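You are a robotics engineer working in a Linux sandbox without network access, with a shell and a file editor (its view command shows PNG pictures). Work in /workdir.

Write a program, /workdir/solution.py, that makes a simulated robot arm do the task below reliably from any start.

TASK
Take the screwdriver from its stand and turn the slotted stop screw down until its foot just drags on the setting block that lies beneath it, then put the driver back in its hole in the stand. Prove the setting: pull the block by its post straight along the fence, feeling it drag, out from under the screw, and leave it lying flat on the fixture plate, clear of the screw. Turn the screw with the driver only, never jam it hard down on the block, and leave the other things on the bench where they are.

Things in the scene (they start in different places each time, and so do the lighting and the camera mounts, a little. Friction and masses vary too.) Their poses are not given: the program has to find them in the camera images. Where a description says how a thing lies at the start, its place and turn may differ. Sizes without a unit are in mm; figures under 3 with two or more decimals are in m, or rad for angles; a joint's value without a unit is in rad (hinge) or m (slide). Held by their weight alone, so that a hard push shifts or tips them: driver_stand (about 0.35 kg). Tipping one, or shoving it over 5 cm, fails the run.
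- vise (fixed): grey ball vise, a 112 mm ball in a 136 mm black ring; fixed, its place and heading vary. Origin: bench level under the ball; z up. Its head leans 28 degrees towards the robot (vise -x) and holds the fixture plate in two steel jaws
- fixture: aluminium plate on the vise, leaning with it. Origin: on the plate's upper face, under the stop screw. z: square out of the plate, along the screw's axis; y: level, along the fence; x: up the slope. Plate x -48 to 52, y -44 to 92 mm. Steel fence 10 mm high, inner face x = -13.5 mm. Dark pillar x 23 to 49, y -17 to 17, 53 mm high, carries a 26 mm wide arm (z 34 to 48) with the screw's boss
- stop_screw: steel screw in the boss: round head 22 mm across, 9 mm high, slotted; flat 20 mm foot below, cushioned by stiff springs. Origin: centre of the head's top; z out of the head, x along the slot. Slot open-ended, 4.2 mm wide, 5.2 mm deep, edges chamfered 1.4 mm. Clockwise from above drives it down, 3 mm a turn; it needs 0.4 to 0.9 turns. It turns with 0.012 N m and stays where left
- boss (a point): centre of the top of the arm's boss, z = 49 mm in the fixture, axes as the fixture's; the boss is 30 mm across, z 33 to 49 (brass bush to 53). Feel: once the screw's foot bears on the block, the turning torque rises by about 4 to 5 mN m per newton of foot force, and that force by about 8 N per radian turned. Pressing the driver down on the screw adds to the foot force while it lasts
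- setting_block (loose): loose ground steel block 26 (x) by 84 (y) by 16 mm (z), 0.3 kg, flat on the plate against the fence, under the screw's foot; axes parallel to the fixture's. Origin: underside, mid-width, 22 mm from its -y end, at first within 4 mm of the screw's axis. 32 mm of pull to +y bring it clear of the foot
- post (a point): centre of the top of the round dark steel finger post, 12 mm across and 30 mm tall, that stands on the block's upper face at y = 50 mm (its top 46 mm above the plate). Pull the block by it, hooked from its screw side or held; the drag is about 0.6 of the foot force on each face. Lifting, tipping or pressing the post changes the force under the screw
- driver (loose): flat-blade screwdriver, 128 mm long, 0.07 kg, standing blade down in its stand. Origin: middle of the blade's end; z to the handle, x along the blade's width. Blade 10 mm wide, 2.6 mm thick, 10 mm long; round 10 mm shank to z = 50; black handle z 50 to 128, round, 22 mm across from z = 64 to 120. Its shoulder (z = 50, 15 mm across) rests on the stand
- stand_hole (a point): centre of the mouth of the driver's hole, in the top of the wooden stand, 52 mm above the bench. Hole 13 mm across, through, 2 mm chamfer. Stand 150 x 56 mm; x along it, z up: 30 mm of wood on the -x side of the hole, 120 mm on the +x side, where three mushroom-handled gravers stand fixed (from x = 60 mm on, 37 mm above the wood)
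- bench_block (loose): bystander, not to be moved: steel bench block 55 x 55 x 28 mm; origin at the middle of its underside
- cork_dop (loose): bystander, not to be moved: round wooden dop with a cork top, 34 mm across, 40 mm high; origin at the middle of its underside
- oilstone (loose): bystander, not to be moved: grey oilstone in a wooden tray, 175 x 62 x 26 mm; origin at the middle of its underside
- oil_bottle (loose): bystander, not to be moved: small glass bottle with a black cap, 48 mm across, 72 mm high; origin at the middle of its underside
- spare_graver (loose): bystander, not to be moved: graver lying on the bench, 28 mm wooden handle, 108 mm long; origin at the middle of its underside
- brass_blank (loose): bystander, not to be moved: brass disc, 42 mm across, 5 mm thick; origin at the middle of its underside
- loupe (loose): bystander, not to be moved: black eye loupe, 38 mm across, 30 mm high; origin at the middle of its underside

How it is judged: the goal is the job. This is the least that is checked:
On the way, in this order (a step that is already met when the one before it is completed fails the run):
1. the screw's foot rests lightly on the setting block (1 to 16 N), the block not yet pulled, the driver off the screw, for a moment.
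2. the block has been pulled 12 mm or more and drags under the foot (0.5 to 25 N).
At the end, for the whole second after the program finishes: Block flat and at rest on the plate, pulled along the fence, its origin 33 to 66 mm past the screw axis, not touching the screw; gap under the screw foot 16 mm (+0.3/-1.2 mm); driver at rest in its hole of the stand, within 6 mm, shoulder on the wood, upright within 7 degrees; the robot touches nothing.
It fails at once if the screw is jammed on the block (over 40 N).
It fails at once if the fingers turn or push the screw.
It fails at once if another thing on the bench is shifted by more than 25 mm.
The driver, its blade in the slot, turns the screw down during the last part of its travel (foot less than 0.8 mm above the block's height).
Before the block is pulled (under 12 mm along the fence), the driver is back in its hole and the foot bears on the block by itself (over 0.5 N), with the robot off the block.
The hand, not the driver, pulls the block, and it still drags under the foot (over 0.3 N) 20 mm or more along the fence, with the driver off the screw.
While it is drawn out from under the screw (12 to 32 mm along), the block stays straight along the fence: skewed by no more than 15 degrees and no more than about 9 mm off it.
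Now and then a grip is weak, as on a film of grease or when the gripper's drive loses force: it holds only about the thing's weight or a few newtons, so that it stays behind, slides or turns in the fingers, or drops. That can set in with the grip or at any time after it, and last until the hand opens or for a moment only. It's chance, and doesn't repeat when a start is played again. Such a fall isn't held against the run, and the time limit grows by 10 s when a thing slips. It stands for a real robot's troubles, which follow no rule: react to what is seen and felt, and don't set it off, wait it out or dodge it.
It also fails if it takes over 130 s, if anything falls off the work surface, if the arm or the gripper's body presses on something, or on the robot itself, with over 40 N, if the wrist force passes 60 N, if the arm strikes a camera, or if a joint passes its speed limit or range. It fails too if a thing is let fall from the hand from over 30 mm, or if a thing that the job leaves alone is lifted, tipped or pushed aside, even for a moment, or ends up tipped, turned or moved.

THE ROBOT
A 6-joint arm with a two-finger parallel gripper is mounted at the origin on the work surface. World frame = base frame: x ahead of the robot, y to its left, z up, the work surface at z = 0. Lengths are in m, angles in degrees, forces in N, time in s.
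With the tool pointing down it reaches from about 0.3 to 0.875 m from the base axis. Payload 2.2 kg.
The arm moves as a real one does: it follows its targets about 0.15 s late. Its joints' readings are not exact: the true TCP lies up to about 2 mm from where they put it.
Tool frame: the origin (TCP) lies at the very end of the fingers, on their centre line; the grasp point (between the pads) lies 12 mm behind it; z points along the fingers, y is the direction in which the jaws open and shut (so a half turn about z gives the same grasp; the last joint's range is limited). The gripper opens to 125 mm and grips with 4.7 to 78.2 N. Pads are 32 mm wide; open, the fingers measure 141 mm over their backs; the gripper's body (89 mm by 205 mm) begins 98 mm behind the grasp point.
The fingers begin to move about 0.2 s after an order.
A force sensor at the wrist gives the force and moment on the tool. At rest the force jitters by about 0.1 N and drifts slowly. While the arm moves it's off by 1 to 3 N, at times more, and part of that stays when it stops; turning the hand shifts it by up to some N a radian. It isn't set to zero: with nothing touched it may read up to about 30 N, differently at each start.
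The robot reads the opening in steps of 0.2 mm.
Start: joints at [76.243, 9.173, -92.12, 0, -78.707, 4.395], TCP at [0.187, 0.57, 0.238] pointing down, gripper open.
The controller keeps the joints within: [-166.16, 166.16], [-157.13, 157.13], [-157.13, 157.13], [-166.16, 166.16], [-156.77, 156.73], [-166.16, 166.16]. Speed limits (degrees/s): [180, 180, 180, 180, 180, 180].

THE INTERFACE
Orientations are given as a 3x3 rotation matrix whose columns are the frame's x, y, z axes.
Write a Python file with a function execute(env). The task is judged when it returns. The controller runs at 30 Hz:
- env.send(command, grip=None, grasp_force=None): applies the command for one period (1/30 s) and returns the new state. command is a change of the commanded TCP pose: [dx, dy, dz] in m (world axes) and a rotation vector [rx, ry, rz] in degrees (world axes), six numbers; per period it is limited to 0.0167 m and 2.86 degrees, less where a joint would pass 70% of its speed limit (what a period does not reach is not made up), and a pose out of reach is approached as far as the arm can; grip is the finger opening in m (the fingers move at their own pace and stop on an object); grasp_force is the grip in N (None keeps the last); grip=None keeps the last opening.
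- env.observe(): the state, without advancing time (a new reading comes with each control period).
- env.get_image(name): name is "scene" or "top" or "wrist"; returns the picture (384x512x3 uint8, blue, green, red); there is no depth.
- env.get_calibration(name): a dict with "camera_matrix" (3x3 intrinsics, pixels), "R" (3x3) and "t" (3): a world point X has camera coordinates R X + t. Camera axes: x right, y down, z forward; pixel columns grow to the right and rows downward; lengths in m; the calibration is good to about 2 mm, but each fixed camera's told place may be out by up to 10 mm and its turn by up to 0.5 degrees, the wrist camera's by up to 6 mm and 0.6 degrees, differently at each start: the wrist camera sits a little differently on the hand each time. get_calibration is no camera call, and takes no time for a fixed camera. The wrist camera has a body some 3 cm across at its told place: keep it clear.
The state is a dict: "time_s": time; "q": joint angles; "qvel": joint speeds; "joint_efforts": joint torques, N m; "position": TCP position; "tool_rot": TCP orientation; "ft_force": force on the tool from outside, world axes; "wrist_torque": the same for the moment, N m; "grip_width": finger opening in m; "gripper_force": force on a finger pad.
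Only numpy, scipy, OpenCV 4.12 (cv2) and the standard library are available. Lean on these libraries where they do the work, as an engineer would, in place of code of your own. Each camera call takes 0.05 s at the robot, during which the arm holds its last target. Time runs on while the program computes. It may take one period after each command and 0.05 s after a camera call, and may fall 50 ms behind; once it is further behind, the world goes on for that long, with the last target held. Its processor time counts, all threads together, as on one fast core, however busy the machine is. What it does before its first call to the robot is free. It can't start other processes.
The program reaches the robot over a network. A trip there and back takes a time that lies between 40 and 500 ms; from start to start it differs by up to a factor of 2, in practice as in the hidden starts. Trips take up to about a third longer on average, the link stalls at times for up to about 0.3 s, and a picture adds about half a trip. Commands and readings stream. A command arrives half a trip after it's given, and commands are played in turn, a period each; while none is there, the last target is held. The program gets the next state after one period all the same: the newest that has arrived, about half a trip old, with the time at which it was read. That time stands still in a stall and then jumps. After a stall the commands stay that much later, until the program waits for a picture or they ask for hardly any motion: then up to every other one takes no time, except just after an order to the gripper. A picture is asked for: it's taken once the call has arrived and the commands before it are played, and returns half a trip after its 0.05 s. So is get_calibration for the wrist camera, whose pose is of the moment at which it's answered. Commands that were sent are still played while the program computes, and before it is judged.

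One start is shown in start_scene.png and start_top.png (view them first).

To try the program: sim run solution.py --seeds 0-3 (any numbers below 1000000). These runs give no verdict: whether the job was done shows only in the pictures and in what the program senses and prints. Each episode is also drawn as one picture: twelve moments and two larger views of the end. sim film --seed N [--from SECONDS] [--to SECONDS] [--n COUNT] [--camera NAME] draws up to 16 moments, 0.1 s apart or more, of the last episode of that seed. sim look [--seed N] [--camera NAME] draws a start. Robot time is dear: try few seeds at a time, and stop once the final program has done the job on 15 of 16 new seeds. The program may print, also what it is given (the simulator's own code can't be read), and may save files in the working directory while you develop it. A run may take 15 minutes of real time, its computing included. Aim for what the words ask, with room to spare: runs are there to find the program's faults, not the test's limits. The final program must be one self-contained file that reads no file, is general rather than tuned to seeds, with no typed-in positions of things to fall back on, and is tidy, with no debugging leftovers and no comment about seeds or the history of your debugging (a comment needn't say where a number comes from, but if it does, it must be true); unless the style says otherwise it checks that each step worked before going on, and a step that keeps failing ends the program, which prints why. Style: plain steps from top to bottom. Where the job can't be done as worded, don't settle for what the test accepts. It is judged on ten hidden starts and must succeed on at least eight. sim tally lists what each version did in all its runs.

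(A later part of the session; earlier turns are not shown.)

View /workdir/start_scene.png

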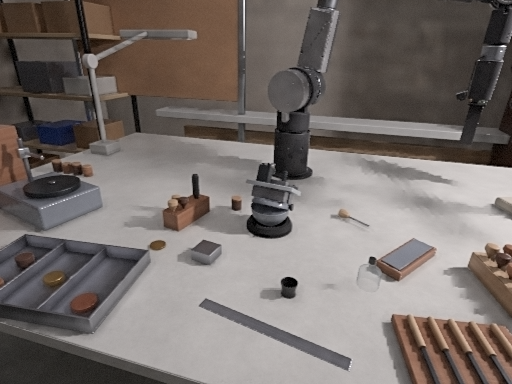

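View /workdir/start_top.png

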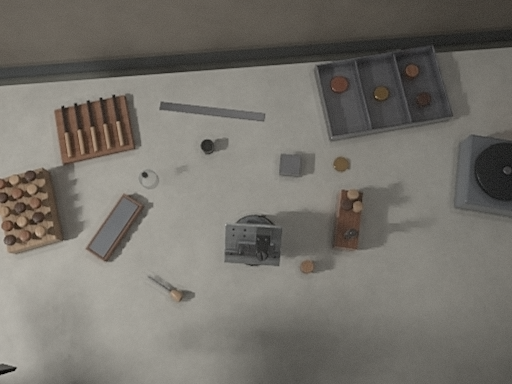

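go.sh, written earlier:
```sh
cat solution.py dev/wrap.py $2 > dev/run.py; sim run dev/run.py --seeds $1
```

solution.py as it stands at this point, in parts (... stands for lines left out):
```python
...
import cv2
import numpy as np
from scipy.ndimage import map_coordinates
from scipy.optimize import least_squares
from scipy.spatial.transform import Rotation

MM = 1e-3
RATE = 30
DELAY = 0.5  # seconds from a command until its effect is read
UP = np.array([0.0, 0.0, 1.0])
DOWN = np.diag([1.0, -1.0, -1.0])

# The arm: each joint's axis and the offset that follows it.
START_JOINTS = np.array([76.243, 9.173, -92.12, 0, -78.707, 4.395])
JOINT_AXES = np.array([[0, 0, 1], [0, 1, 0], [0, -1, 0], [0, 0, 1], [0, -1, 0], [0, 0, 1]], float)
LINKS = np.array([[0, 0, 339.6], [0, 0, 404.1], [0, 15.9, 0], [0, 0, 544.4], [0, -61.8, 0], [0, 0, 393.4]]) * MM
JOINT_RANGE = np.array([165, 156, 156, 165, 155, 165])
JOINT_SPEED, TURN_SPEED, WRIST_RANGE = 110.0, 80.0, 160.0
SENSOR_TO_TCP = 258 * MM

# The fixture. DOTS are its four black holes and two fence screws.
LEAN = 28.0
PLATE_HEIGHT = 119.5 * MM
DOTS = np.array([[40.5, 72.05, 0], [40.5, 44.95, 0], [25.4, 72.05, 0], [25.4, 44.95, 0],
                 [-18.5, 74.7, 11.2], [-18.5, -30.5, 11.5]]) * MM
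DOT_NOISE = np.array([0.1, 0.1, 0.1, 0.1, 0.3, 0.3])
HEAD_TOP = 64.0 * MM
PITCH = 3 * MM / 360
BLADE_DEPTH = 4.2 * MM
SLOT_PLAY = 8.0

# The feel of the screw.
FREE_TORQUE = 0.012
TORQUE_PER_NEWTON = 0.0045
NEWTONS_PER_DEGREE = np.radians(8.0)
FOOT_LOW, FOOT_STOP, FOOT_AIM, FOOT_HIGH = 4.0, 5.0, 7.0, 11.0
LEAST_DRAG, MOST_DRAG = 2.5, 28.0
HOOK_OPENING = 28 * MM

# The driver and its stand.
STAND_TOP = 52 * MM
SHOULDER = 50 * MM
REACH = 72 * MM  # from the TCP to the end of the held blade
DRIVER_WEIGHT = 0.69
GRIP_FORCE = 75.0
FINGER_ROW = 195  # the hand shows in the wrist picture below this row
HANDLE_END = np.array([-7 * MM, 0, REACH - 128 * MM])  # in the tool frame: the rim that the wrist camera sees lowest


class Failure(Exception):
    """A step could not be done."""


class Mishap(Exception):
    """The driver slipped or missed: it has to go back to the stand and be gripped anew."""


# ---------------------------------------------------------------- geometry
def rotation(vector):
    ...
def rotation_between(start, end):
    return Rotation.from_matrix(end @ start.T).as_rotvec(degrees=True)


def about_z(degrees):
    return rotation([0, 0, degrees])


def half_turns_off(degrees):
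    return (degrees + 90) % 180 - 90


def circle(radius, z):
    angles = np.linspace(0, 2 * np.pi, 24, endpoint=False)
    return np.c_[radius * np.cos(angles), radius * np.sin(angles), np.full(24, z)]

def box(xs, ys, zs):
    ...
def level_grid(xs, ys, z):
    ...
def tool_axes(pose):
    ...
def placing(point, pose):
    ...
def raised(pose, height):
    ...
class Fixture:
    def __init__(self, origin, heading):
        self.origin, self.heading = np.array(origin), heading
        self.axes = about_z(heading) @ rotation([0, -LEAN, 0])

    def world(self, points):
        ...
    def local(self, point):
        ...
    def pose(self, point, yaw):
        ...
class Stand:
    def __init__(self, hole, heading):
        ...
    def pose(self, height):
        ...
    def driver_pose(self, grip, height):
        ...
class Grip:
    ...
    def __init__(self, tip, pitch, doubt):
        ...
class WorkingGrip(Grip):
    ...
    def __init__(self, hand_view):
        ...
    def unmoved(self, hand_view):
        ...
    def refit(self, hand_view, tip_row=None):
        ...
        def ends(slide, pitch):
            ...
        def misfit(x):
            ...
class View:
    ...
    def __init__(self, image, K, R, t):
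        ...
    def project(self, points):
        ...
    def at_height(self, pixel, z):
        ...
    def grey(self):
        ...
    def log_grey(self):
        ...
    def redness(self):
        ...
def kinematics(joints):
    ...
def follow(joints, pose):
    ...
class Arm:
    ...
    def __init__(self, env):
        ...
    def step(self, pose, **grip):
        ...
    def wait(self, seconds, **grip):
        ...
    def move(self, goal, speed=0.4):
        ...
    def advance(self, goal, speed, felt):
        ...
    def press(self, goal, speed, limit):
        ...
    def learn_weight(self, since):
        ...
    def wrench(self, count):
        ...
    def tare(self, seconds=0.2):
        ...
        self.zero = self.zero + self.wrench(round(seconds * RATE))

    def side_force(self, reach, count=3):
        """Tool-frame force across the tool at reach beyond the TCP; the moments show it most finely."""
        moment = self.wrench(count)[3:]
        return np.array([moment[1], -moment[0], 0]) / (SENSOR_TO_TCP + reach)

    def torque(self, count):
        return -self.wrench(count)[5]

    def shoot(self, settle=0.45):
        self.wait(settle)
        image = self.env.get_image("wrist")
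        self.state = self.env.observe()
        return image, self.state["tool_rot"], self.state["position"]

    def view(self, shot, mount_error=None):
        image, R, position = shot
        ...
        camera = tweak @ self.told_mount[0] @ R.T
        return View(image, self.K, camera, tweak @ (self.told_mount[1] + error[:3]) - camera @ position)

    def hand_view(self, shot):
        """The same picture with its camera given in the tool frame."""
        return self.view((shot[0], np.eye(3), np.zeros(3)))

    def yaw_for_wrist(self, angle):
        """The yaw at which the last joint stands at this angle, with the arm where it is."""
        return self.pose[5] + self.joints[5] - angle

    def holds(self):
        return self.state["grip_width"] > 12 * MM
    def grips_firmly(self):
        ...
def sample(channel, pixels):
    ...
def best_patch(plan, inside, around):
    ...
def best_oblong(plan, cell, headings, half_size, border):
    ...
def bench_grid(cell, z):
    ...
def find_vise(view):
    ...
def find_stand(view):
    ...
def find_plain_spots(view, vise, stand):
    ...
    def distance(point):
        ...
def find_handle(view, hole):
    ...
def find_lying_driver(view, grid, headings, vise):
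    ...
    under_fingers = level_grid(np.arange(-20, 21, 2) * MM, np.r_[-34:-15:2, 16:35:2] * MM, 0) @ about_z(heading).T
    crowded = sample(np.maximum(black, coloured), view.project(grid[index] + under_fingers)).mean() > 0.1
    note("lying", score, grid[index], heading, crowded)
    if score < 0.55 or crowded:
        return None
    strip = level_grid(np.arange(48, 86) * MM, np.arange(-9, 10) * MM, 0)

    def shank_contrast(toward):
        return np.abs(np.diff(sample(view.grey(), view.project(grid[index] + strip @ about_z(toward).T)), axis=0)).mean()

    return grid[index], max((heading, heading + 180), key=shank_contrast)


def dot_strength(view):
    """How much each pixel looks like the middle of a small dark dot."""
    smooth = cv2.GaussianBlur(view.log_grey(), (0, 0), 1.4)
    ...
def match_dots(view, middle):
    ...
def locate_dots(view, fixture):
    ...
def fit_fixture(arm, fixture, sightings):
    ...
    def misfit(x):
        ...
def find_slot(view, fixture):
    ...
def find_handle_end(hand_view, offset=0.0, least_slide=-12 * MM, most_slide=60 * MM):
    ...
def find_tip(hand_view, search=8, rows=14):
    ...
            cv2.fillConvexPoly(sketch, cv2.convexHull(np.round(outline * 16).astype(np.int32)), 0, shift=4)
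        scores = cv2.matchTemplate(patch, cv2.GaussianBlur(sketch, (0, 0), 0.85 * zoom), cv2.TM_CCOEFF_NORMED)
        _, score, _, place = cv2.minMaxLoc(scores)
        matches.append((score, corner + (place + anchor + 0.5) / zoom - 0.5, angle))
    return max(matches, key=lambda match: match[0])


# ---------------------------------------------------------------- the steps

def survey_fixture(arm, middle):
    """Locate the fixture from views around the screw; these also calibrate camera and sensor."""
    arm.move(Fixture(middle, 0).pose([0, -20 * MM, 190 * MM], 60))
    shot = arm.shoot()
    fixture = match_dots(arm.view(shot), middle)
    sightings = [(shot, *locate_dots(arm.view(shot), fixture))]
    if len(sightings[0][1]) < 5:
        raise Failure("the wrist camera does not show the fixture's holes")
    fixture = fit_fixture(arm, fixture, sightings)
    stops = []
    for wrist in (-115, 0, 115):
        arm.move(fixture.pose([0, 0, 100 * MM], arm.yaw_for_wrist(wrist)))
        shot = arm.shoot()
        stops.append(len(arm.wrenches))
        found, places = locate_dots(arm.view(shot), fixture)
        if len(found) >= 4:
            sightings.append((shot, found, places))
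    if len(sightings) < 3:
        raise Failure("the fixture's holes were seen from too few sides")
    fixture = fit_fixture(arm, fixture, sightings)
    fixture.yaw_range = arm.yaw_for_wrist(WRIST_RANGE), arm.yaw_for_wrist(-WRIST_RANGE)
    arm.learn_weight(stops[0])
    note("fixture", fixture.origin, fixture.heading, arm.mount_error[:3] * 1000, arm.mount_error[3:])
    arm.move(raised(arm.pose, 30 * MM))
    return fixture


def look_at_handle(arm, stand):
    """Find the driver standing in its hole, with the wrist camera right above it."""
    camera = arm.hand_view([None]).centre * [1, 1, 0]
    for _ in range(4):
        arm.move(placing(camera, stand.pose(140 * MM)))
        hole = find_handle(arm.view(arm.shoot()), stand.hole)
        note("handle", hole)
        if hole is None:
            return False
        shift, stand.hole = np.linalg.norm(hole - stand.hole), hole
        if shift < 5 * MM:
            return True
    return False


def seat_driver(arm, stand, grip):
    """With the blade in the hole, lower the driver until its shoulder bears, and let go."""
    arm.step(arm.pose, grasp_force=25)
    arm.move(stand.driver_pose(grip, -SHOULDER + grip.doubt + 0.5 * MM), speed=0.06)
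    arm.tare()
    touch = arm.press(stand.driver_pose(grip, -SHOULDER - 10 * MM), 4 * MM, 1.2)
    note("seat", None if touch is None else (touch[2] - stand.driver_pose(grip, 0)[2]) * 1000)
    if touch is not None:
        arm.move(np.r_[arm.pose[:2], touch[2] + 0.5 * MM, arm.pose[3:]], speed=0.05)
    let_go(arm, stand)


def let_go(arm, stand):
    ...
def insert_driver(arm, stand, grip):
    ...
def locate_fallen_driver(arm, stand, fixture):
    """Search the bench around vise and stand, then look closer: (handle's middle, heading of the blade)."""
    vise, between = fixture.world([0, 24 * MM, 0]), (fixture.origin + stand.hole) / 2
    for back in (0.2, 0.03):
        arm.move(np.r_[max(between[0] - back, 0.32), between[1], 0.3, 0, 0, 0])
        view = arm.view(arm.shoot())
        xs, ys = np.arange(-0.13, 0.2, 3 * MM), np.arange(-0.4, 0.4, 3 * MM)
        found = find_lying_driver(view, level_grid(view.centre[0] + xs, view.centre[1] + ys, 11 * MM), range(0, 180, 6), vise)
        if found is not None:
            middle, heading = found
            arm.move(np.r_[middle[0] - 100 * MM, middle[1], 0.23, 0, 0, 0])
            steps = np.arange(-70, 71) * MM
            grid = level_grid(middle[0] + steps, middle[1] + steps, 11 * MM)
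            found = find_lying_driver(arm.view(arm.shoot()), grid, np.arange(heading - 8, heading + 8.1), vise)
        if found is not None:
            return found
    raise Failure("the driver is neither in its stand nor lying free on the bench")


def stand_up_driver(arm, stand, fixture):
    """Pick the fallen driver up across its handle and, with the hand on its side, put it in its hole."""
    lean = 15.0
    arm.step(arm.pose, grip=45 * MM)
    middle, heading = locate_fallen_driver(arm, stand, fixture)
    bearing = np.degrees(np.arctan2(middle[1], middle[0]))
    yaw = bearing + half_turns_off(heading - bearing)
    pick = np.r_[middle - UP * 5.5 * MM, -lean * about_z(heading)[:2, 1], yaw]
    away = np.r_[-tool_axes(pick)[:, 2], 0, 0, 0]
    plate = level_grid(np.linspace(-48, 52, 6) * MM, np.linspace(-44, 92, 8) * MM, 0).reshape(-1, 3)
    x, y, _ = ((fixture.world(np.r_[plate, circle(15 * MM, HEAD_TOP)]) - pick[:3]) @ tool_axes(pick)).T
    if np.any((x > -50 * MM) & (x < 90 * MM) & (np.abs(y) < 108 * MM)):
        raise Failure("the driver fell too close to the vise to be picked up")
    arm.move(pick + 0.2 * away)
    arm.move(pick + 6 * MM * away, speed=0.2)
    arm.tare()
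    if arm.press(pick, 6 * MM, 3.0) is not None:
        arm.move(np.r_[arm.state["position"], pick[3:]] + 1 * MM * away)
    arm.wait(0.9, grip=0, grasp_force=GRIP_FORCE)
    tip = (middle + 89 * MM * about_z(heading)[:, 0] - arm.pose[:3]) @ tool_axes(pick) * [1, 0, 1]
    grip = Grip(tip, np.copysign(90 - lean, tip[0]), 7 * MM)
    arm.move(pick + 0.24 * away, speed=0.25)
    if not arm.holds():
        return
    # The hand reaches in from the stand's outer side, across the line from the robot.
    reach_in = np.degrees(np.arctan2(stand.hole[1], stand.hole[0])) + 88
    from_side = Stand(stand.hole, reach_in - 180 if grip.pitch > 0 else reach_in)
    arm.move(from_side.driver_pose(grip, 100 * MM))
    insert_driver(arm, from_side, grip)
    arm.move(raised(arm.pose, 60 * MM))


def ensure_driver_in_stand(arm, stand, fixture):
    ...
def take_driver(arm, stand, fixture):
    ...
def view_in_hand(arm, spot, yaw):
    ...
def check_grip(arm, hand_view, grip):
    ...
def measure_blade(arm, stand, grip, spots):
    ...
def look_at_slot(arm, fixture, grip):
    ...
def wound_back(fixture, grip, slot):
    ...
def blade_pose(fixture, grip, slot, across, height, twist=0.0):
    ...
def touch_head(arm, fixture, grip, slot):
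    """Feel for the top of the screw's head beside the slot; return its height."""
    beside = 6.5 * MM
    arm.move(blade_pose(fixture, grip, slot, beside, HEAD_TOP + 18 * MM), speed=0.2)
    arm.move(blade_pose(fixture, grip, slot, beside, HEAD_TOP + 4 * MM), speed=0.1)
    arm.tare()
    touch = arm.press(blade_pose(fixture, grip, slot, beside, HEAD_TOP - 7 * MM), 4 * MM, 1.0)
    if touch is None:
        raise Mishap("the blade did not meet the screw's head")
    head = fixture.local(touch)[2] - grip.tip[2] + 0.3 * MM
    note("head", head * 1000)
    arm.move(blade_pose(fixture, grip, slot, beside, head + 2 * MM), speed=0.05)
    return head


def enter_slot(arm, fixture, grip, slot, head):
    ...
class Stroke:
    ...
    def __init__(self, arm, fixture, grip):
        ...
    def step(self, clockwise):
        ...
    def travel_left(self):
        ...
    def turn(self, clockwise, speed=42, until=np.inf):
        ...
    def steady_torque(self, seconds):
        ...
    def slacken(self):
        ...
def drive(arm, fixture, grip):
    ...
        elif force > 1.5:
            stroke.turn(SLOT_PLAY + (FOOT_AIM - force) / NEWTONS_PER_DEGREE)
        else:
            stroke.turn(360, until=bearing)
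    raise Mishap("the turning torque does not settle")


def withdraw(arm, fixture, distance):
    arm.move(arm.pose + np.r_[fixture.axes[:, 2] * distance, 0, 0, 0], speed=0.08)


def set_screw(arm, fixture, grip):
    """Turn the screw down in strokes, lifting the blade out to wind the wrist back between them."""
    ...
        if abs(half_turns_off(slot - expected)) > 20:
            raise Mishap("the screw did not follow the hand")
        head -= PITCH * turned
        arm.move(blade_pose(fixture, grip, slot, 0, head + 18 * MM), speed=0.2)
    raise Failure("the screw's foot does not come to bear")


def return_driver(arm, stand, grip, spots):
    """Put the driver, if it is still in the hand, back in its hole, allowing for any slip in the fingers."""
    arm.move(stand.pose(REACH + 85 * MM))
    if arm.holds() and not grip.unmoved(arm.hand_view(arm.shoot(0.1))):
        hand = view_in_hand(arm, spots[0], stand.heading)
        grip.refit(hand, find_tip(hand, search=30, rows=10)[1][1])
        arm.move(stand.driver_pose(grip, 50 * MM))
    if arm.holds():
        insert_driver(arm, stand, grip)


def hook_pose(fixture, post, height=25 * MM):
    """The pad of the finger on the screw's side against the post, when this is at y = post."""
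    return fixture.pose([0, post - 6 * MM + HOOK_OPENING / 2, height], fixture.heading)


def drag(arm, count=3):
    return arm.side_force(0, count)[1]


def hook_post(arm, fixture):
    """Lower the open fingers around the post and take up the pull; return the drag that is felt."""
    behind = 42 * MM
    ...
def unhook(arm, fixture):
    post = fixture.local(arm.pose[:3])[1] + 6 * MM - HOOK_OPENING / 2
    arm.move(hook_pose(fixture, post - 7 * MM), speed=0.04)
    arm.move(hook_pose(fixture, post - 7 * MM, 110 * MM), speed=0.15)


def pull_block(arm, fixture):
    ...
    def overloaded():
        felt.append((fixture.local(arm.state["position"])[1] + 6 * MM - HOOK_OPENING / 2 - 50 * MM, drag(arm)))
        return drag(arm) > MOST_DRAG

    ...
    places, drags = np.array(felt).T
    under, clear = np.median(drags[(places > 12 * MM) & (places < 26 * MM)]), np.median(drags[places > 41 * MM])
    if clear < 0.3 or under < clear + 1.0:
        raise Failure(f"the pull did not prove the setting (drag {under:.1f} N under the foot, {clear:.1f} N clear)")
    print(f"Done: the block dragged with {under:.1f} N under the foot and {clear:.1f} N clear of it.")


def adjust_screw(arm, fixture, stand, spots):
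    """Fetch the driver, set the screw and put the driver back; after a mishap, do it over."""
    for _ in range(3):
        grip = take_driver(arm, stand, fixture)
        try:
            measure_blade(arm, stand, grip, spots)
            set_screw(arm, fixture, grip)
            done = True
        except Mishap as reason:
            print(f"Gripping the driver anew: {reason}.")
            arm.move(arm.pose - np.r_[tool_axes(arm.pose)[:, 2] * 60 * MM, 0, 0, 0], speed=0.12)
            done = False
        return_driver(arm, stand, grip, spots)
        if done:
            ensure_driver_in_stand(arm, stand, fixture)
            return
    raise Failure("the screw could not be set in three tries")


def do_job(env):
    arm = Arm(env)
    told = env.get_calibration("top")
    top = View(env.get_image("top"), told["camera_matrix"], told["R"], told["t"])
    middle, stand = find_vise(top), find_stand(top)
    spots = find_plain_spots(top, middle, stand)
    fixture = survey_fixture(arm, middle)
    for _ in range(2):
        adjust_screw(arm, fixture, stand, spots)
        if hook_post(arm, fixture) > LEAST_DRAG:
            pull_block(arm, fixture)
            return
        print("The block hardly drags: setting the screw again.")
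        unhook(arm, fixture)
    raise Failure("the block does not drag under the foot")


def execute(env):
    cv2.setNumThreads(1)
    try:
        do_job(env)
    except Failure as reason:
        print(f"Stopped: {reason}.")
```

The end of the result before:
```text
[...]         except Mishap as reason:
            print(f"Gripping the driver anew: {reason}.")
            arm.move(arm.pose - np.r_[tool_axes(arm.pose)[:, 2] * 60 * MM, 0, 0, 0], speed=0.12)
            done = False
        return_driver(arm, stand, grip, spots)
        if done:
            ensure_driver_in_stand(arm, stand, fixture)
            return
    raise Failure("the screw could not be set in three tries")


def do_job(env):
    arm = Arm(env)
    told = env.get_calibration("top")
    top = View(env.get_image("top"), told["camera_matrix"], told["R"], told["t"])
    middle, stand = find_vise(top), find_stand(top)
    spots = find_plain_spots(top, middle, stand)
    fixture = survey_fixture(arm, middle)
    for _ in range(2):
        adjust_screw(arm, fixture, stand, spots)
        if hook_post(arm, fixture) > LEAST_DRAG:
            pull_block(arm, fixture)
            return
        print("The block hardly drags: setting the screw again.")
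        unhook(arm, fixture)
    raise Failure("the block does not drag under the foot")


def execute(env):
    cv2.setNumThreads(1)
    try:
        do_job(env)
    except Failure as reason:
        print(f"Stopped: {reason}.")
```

```bash
cd /workdir; python3 - <<'E'
import re
s=open('solution.py').read()
def rep(a,b):
    global s
    assert s.count(a)==1,(s.count(a),a); s=s.replace(a,b)
def between(a,b,new):
    global s
    i=s.index(a); j=s.index(b,i); s=s[:i]+new+s[j:]
rep("HEAD_TOP - 7 * MM), 4 * MM, 1.0)","HEAD_TOP - 7 * MM), 4 * MM, 1.8)")
rep("- grip.tip[2] + 0.3 * MM","- grip.tip[2] + 0.35 * MM")
rep("-SHOULDER - 10 * MM), 4 * MM, 1.2)","-SHOULDER - 10 * MM), 4 * MM, 1.5)")
between("def withdraw","def return_driver",'''def withdraw(arm, fixture, height):
    """Back straight out along the screw's axis until the TCP is at this height above the plate."""
    rise = height - fixture.local(arm.pose[:3])[2]
    arm.move(arm.pose + np.r_[fixture.axes[:, 2] * rise, 0, 0, 0], speed=0.1)


def set_screw(arm, fixture, grip):
    """Turn the screw down in strokes, lifting the blade out to wind the wrist back between them."""
    try:
        slot = look_at_slot(arm, fixture, grip)
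        head = touch_head(arm, fixture, grip, slot)
        for _ in range(4):
            enter_slot(arm, fixture, grip, slot, head)
            start = arm.pose[5]
            if drive(arm, fixture, grip):
                return
            turned = start - arm.pose[5]
            withdraw(arm, fixture, head + REACH + 20 * MM)
            expected, slot = slot - turned, look_at_slot(arm, fixture, grip)
            note("stroke", turned, half_turns_off(slot - expected))
            if abs(half_turns_off(slot - expected)) > 20:
                raise Mishap("the screw did not follow the hand")
            head -= PITCH * turned
            arm.move(blade_pose(fixture, grip, slot, 0, head + 18 * MM), speed=0.2)
        raise Failure("the screw's foot does not come to bear")
    finally:
        withdraw(arm, fixture, 185 * MM)


''')
between("def adjust_screw","def execute",'''def adjust_screw(arm, fixture, stand, spots):
    """Fetch the driver, set the screw and put the driver back; after a mishap, do it over."""
    for _ in range(3):
        grip = take_driver(arm, stand, fixture)
        try:
            measure_blade(arm, stand, grip, spots)
            set_screw(arm, fixture, grip)
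        except Mishap as reason:
            print(f"Gripping the driver anew: {reason}.")
            return_driver(arm, stand, grip, spots)
            continue
        return_driver(arm, stand, grip, spots)
        ensure_driver_in_stand(arm, stand, fixture)
        return
    raise Failure("the screw could not be set in three tries")


def do_job(env):
    arm = Arm(env)
    middle, stand, spots = survey_bench(env)
    fixture = survey_fixture(arm, middle)
    for _ in range(2):
        adjust_screw(arm, fixture, stand, spots)
        if hook_post(arm, fixture) > LEAST_DRAG:
            pull_block(arm, fixture)
            return
        print("The block hardly drags under the foot.")
        unhook(arm, fixture)
    raise Failure("setting the screw twice did not make the block drag")


''')
rep("def survey_fixture(",'''def survey_bench(env):
    """From the top picture: the plate's rough middle, the stand, and plain spots of bench."""
    told = env.get_calibration("top")
    top = View(env.get_image("top"), told["camera_matrix"], told["R"], told["t"])
    middle, stand = find_vise(top), find_stand(top)
    return middle, stand, find_plain_spots(top, middle, stand)


def survey_fixture(''')
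rep("        self.axes = about_z(heading) @ rotation([0, -LEAN, 0])\n","        self.axes = about_z(heading) @ rotation([0, -LEAN, 0])\n        self.yaw_range = None  # the yaws that the wrist allows on the screw's axis\n")
rep("camera = arm.hand_view([None]).centre * [1, 1, 0]","camera = arm.camera_place() * [1, 1, 0]")
rep("    def yaw_for_wrist",'''    def camera_place(self):
        """The wrist camera's centre in the tool frame."""
        return -self.told_mount[0].T @ (self.told_mount[1] + self.mount_error[:3])

    def yaw_for_wrist''')
rep("    def shoot(self, settle=0.45):\n",'    def shoot(self, settle=0.45):\n        """A wrist picture with the tool\'s axes and position when it was taken."""\n')
rep("    def torque(self, count):\n",'    def torque(self, count):\n        """Resistance to turning the tool clockwise."""\n')
rep("def half_turns_off(degrees):\n",'def half_turns_off(degrees):\n    """An angle less the nearest whole number of half turns."""\n')
rep('''    def shank_contrast(toward):
        return np.abs(np.diff(sample(view.grey(), view.project(grid[index] + strip @ about_z(toward).T)), axis=0)).mean()
''','''    def shank_contrast(toward):
        shades = sample(view.grey(), view.project(grid[index] + strip @ about_z(toward).T))
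        return np.abs(np.diff(shades, axis=0)).mean()
''')
rep('''        found = find_lying_driver(view, level_grid(view.centre[0] + xs, view.centre[1] + ys, 11 * MM), range(0, 180, 6), vise)
''','''        grid = level_grid(view.centre[0] + xs, view.centre[1] + ys, 11 * MM)
        found = find_lying_driver(view, grid, range(0, 180, 6), vise)
''')
rep("def drag(arm, count=3):\n    return arm.side_force(0, count)[1]",'''def post_place(fixture, tcp):
    """The y of the post while the hooking pad is against it."""
    return fixture.local(tcp)[1] + 6 * MM - HOOK_OPENING / 2


def drag(arm):
    return arm.side_force(0)[1]''')
rep("post = fixture.local(arm.pose[:3])[1] + 6 * MM - HOOK_OPENING / 2","post = post_place(fixture, arm.pose[:3])")
rep('fixture.local(arm.state["position"])[1] + 6 * MM - HOOK_OPENING / 2 - 50 * MM','post_place(fixture, arm.state["position"]) - 50 * MM')
rep("    arm.step(arm.pose, grasp_force=25)\n","    arm.step(arm.pose, grasp_force=25)  # a lighter grip limits the force if the shoulder lands early\n")
rep("    x, y, _ = ((fixture","    # The gripper's body and the camera must come down clear of the fixture.\n    x, y, _ = ((fixture")
between("# The arm: each","class Failure",'''# The arm: each joint's axis and the offset that follows it.
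START_JOINTS = np.array([76.243, 9.173, -92.12, 0, -78.707, 4.395])
JOINT_AXES = np.array([[0, 0, 1], [0, 1, 0], [0, -1, 0], [0, 0, 1], [0, -1, 0], [0, 0, 1]], float)
LINKS = np.array([[0, 0, 339.6], [0, 0, 404.1], [0, 15.9, 0], [0, 0, 544.4], [0, -61.8, 0], [0, 0, 393.4]]) * MM
JOINT_RANGE = np.array([165, 156, 156, 165, 155, 165])
WRIST_RANGE = 160.0  # the part of the last joint's range that the strokes use
JOINT_SPEED, TURN_SPEED = 110.0, 80.0  # degrees per second
SENSOR_TO_TCP = 258 * MM
FINGER_ROW = 195  # the hand shows in the wrist picture below this row

# The fixture's shape. DOTS are its four black holes and two fence screws, in its own frame.
LEAN = 28.0
PLATE_HEIGHT = 119.5 * MM  # of the fixture's origin above the foot of the vise
DOTS = np.array([[40.5, 72.05, 0], [40.5, 44.95, 0], [25.4, 72.05, 0], [25.4, 44.95, 0],
                 [-18.5, 74.7, 11.2], [-18.5, -30.5, 11.5]]) * MM
DOT_NOISE = np.array([0.1, 0.1, 0.1, 0.1, 0.3, 0.3])  # pixels
HEAD_TOP = 64.0 * MM  # roughly, above the plate
PITCH = 3 * MM / 360
BLADE_DEPTH = 4.2 * MM
SLOT_PLAY = 8.0  # the turn from a slack blade to a driving one

# The feel of the screw and the block; forces in N, torques in N m.
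FREE_TORQUE = 0.012
TORQUE_PER_NEWTON = 0.0045
NEWTONS_PER_DEGREE = np.radians(8.0)
FOOT_LOW, FOOT_HIGH = 4.0, 11.0  # a foot force between these is accepted
FOOT_STOP, FOOT_AIM = 5.0, 7.0  # a stroke stops at the first; a top-up aims at the second
LEAST_DRAG, MOST_DRAG = 2.5, 28.0
HOOK_OPENING = 28 * MM

# The driver and its stand.
STAND_TOP = 52 * MM
SHOULDER = 50 * MM
REACH = 72 * MM  # from the TCP to the end of the held blade
DRIVER_WEIGHT = 0.69
GRIP_FORCE = 75.0
HANDLE_END = np.array([-7 * MM, 0, REACH - 128 * MM])  # tool frame: the rim that shows lowest in the wrist picture


''')
# order the steps like the job
i=s.index("# ---------------------------------------------------------------- the steps"); head,body=s[:i],s[i:].split("\n",1)[1]
blocks={re.match(r'(?:def|class) (\w+)',b).group(1):b.rstrip()+"\n" for b in re.split(r'\n(?=def |class )',body.strip('\n'))}
order=[("1. survey","survey_bench survey_fixture"),("2. take the driver","look_at_handle ensure_driver_in_stand take_driver view_in_hand check_grip measure_blade"),
("3. set the screw","look_at_slot wound_back blade_pose touch_head enter_slot Stroke drive withdraw set_screw"),
("4. put the driver back","return_driver insert_driver seat_driver let_go"),("5. pull the block","hook_pose post_place drag hook_post unhook pull_block"),
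("if the driver falls","locate_fallen_driver stand_up_driver"),("the job","adjust_screw do_job execute")]
out=head+"\n\n".join("# "+"-"*64+" "+t+"\n\n"+"\n\n".join(blocks.pop(n) for n in ns.split()) for t,ns in order)
assert not blocks,blocks.keys()
open('dev/master.py','w').write(out)
E
cat > mk.sh <<'E'
grep -v '^ *note(' dev/master.py > solution.py
E
sh mk.sh; python3 -m py_compile solution.py; awk 'length>120' solution.py; grep -c note solution.py
echo 'cat dev/master.py dev/wrap.py $2 > dev/run.py; sim run dev/run.py --seeds $1' > go.sh
cat > dev/inj.py <<'E'

_note, _send = note, _Env.send
INJ = dict(q={}, n=0, seen=[])
def plan(delay, *orders):
    for i, o in enumerate(orders): INJ['q'][INJ['n'] + delay + i] = o
def near(x, y):
    o = REC['notes'][0][1][1]; return abs(o[0] - x) + abs(o[1] - y) < .004
def note(*a):
    _note(*a)
    INJ['seen'].append(a[0]); n = INJ['seen'].count(a[0])
    if near(.5503, .0789):
        if a[0] == 'tip' and n == 1: plan(1, *[dict(grip=.0226)] * 2, dict(grip=0.))
        if a[0] == 'gripped' and 'tip' in INJ['seen']: raise Failure('test over')
def send(s, c, **k):
    k.update(INJ['q'].pop(INJ['n'], {})); INJ['n'] += 1
    return _send(s, c, **k)
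_Env.send = send
_mb, _drive = measure_blade, drive
def measure_blade(arm, stand, grip, spots):
    _mb(arm, stand, grip, spots)
    if near(.538, .0189) and 'in' not in INJ['seen']: grip.blade += 40
def drive(*a):
    r = _drive(*a)
    return r or (near(.538, .0189) and 'hooked' not in INJ['seen'])
E
sh go.sh 2-3 dev/inj.py | grep -v -e printed -e drawn
```

```text
0
seed 2: ran (41.01 s, 0.43 s of it while the program computed)
  peaks (forces smoothed over 0.04 s; joint_speed as a share of its limit): {'wrist_N': 9.81, 'joint_speed': 0.58}
    10.8 fixture [0.5508 0.0785 0.1193] -14.4262 [0.7909 5.2275 0.3686] [-0.1324  0.0369 -0.0989]
    13.5 handle [ 0.4907 -0.2744  0.052 ]
    14.5 handle [ 0.4903 -0.274   0.052 ]
    17.0 gripped 275.3455 1.2032 0.0209 74.9992
    18.1 row -0.0802 41.6983
    20.6 row 0.4574 46.5087
    20.7 tip [ 0.385 -0.015  0.   ] 0.9862 [242.5833 205.5833] 120 [ 0.7984  0.5546 72.    ]
    22.4 row -3.3455 31.1059
    Gripping the driver anew: the grip on the driver gave way.
    24.6 row -3.3455 31.2278
    26.2 refit 3.502 -0.6744 [ 0.0555  0.     75.5094]
    34.7 seat -48.065
    37.1 handle [ 0.4891 -0.2745  0.052 ]
    39.6 gripped 274.8394 1.5088 0.0209 74.9997
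    Stopped: test over.
    log 400282
seed 3: ran (114.72 s, 0.56 s of it while the program computed)
  peaks (forces smoothed over 0.04 s; joint_speed as a share of its limit): {'wrist_N': 16.29, 'joint_speed': 0.56}
    10.8 fixture [0.5387 0.0187 0.1201] 2.8336 [ 1.6388  1.8798 -2.0917] [-0.1048 -0.4964 -0.2025]
    13.8 handle [ 0.4658 -0.2674  0.052 ]
    14.7 handle [ 0.4658 -0.267   0.052 ]
    17.1 gripped 270.8496 0.9326 0.0209 74.9979
    18.2 row -0.0146 49.4936
    20.3 row 0.0276 47.7552
    20.4 tip [ 0.395 -0.09   0.   ] 0.99 [240.0833 202.4167] 168 [ 0.5065 -0.0778 72.    ]
    21.9 row 0.0173 44.6004
    21.9 slot -86.6724 0.9437
    26.2 head 64.179
    28.5 blocked [ 0.3749 -0.61   -4.6276  0.2419  0.1541 -0.0051] 63.1247
    30.6 blocked [ 0.2495 -0.6687 -4.0327  0.2033  0.1392  0.0012] 63.6902
    32.8 blocked [ 0.5112 -0.5049 -4.3285  0.168   0.1742 -0.0027] 63.5946
    35.6 blocked [ 0.5189 -0.3797 -4.1164  0.1142  0.1815 -0.0013] 63.639
    39.5 in 0 -30 [ 0.0926 -0.0359 -0.106  -0.0218  0.0052 -0.0035] -82.3379
    50.0 row 0.0152 46.4146
    56.2 seat -49.2169
    58.7 handle [ 0.4639 -0.2662  0.052 ]
    66.4 hooked 0.8146 53.5789
    The block hardly drags under the foot.
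    69.7 handle [ 0.4643 -0.267   0.052 ]
    72.1 gripped 270.8387 0.939 0.0209 74.9992
    73.2 row 0.0394 49.1992
    75.3 row 0.0656 46.4597
    75.3 tip [ 0.395 -0.09   0.   ] 0.9898 [240.0833 202.5833] 168 [ 0.3393 -0.0788 72.    ]
    76.9 row 0.1285 43.8716
    76.9 slot 52.5014 0.8915
    80.7 head 62.3252
    83.6 in 0 0 [ 0.0621  0.2213 -0.0219 -0.0058  0.0041 -0.0034] -31.447
    89.0 foot 4.2531 0.0437 0.0126 [0.1661 0.4883 0.    ] 90.9057
    92.0 row 0.0652 46.0802
    97.4 seat -44.0816
    99.9 handle [ 0.4638 -0.2674  0.052 ]
    108.0 hooked 4.4019 56.7368
    Done: the block dragged with 4.6 N under the foot and 0.9 N clear of it.
    WEAK [53.7333 95.7333 98.075 ] 98
    log 403440
2 run
```

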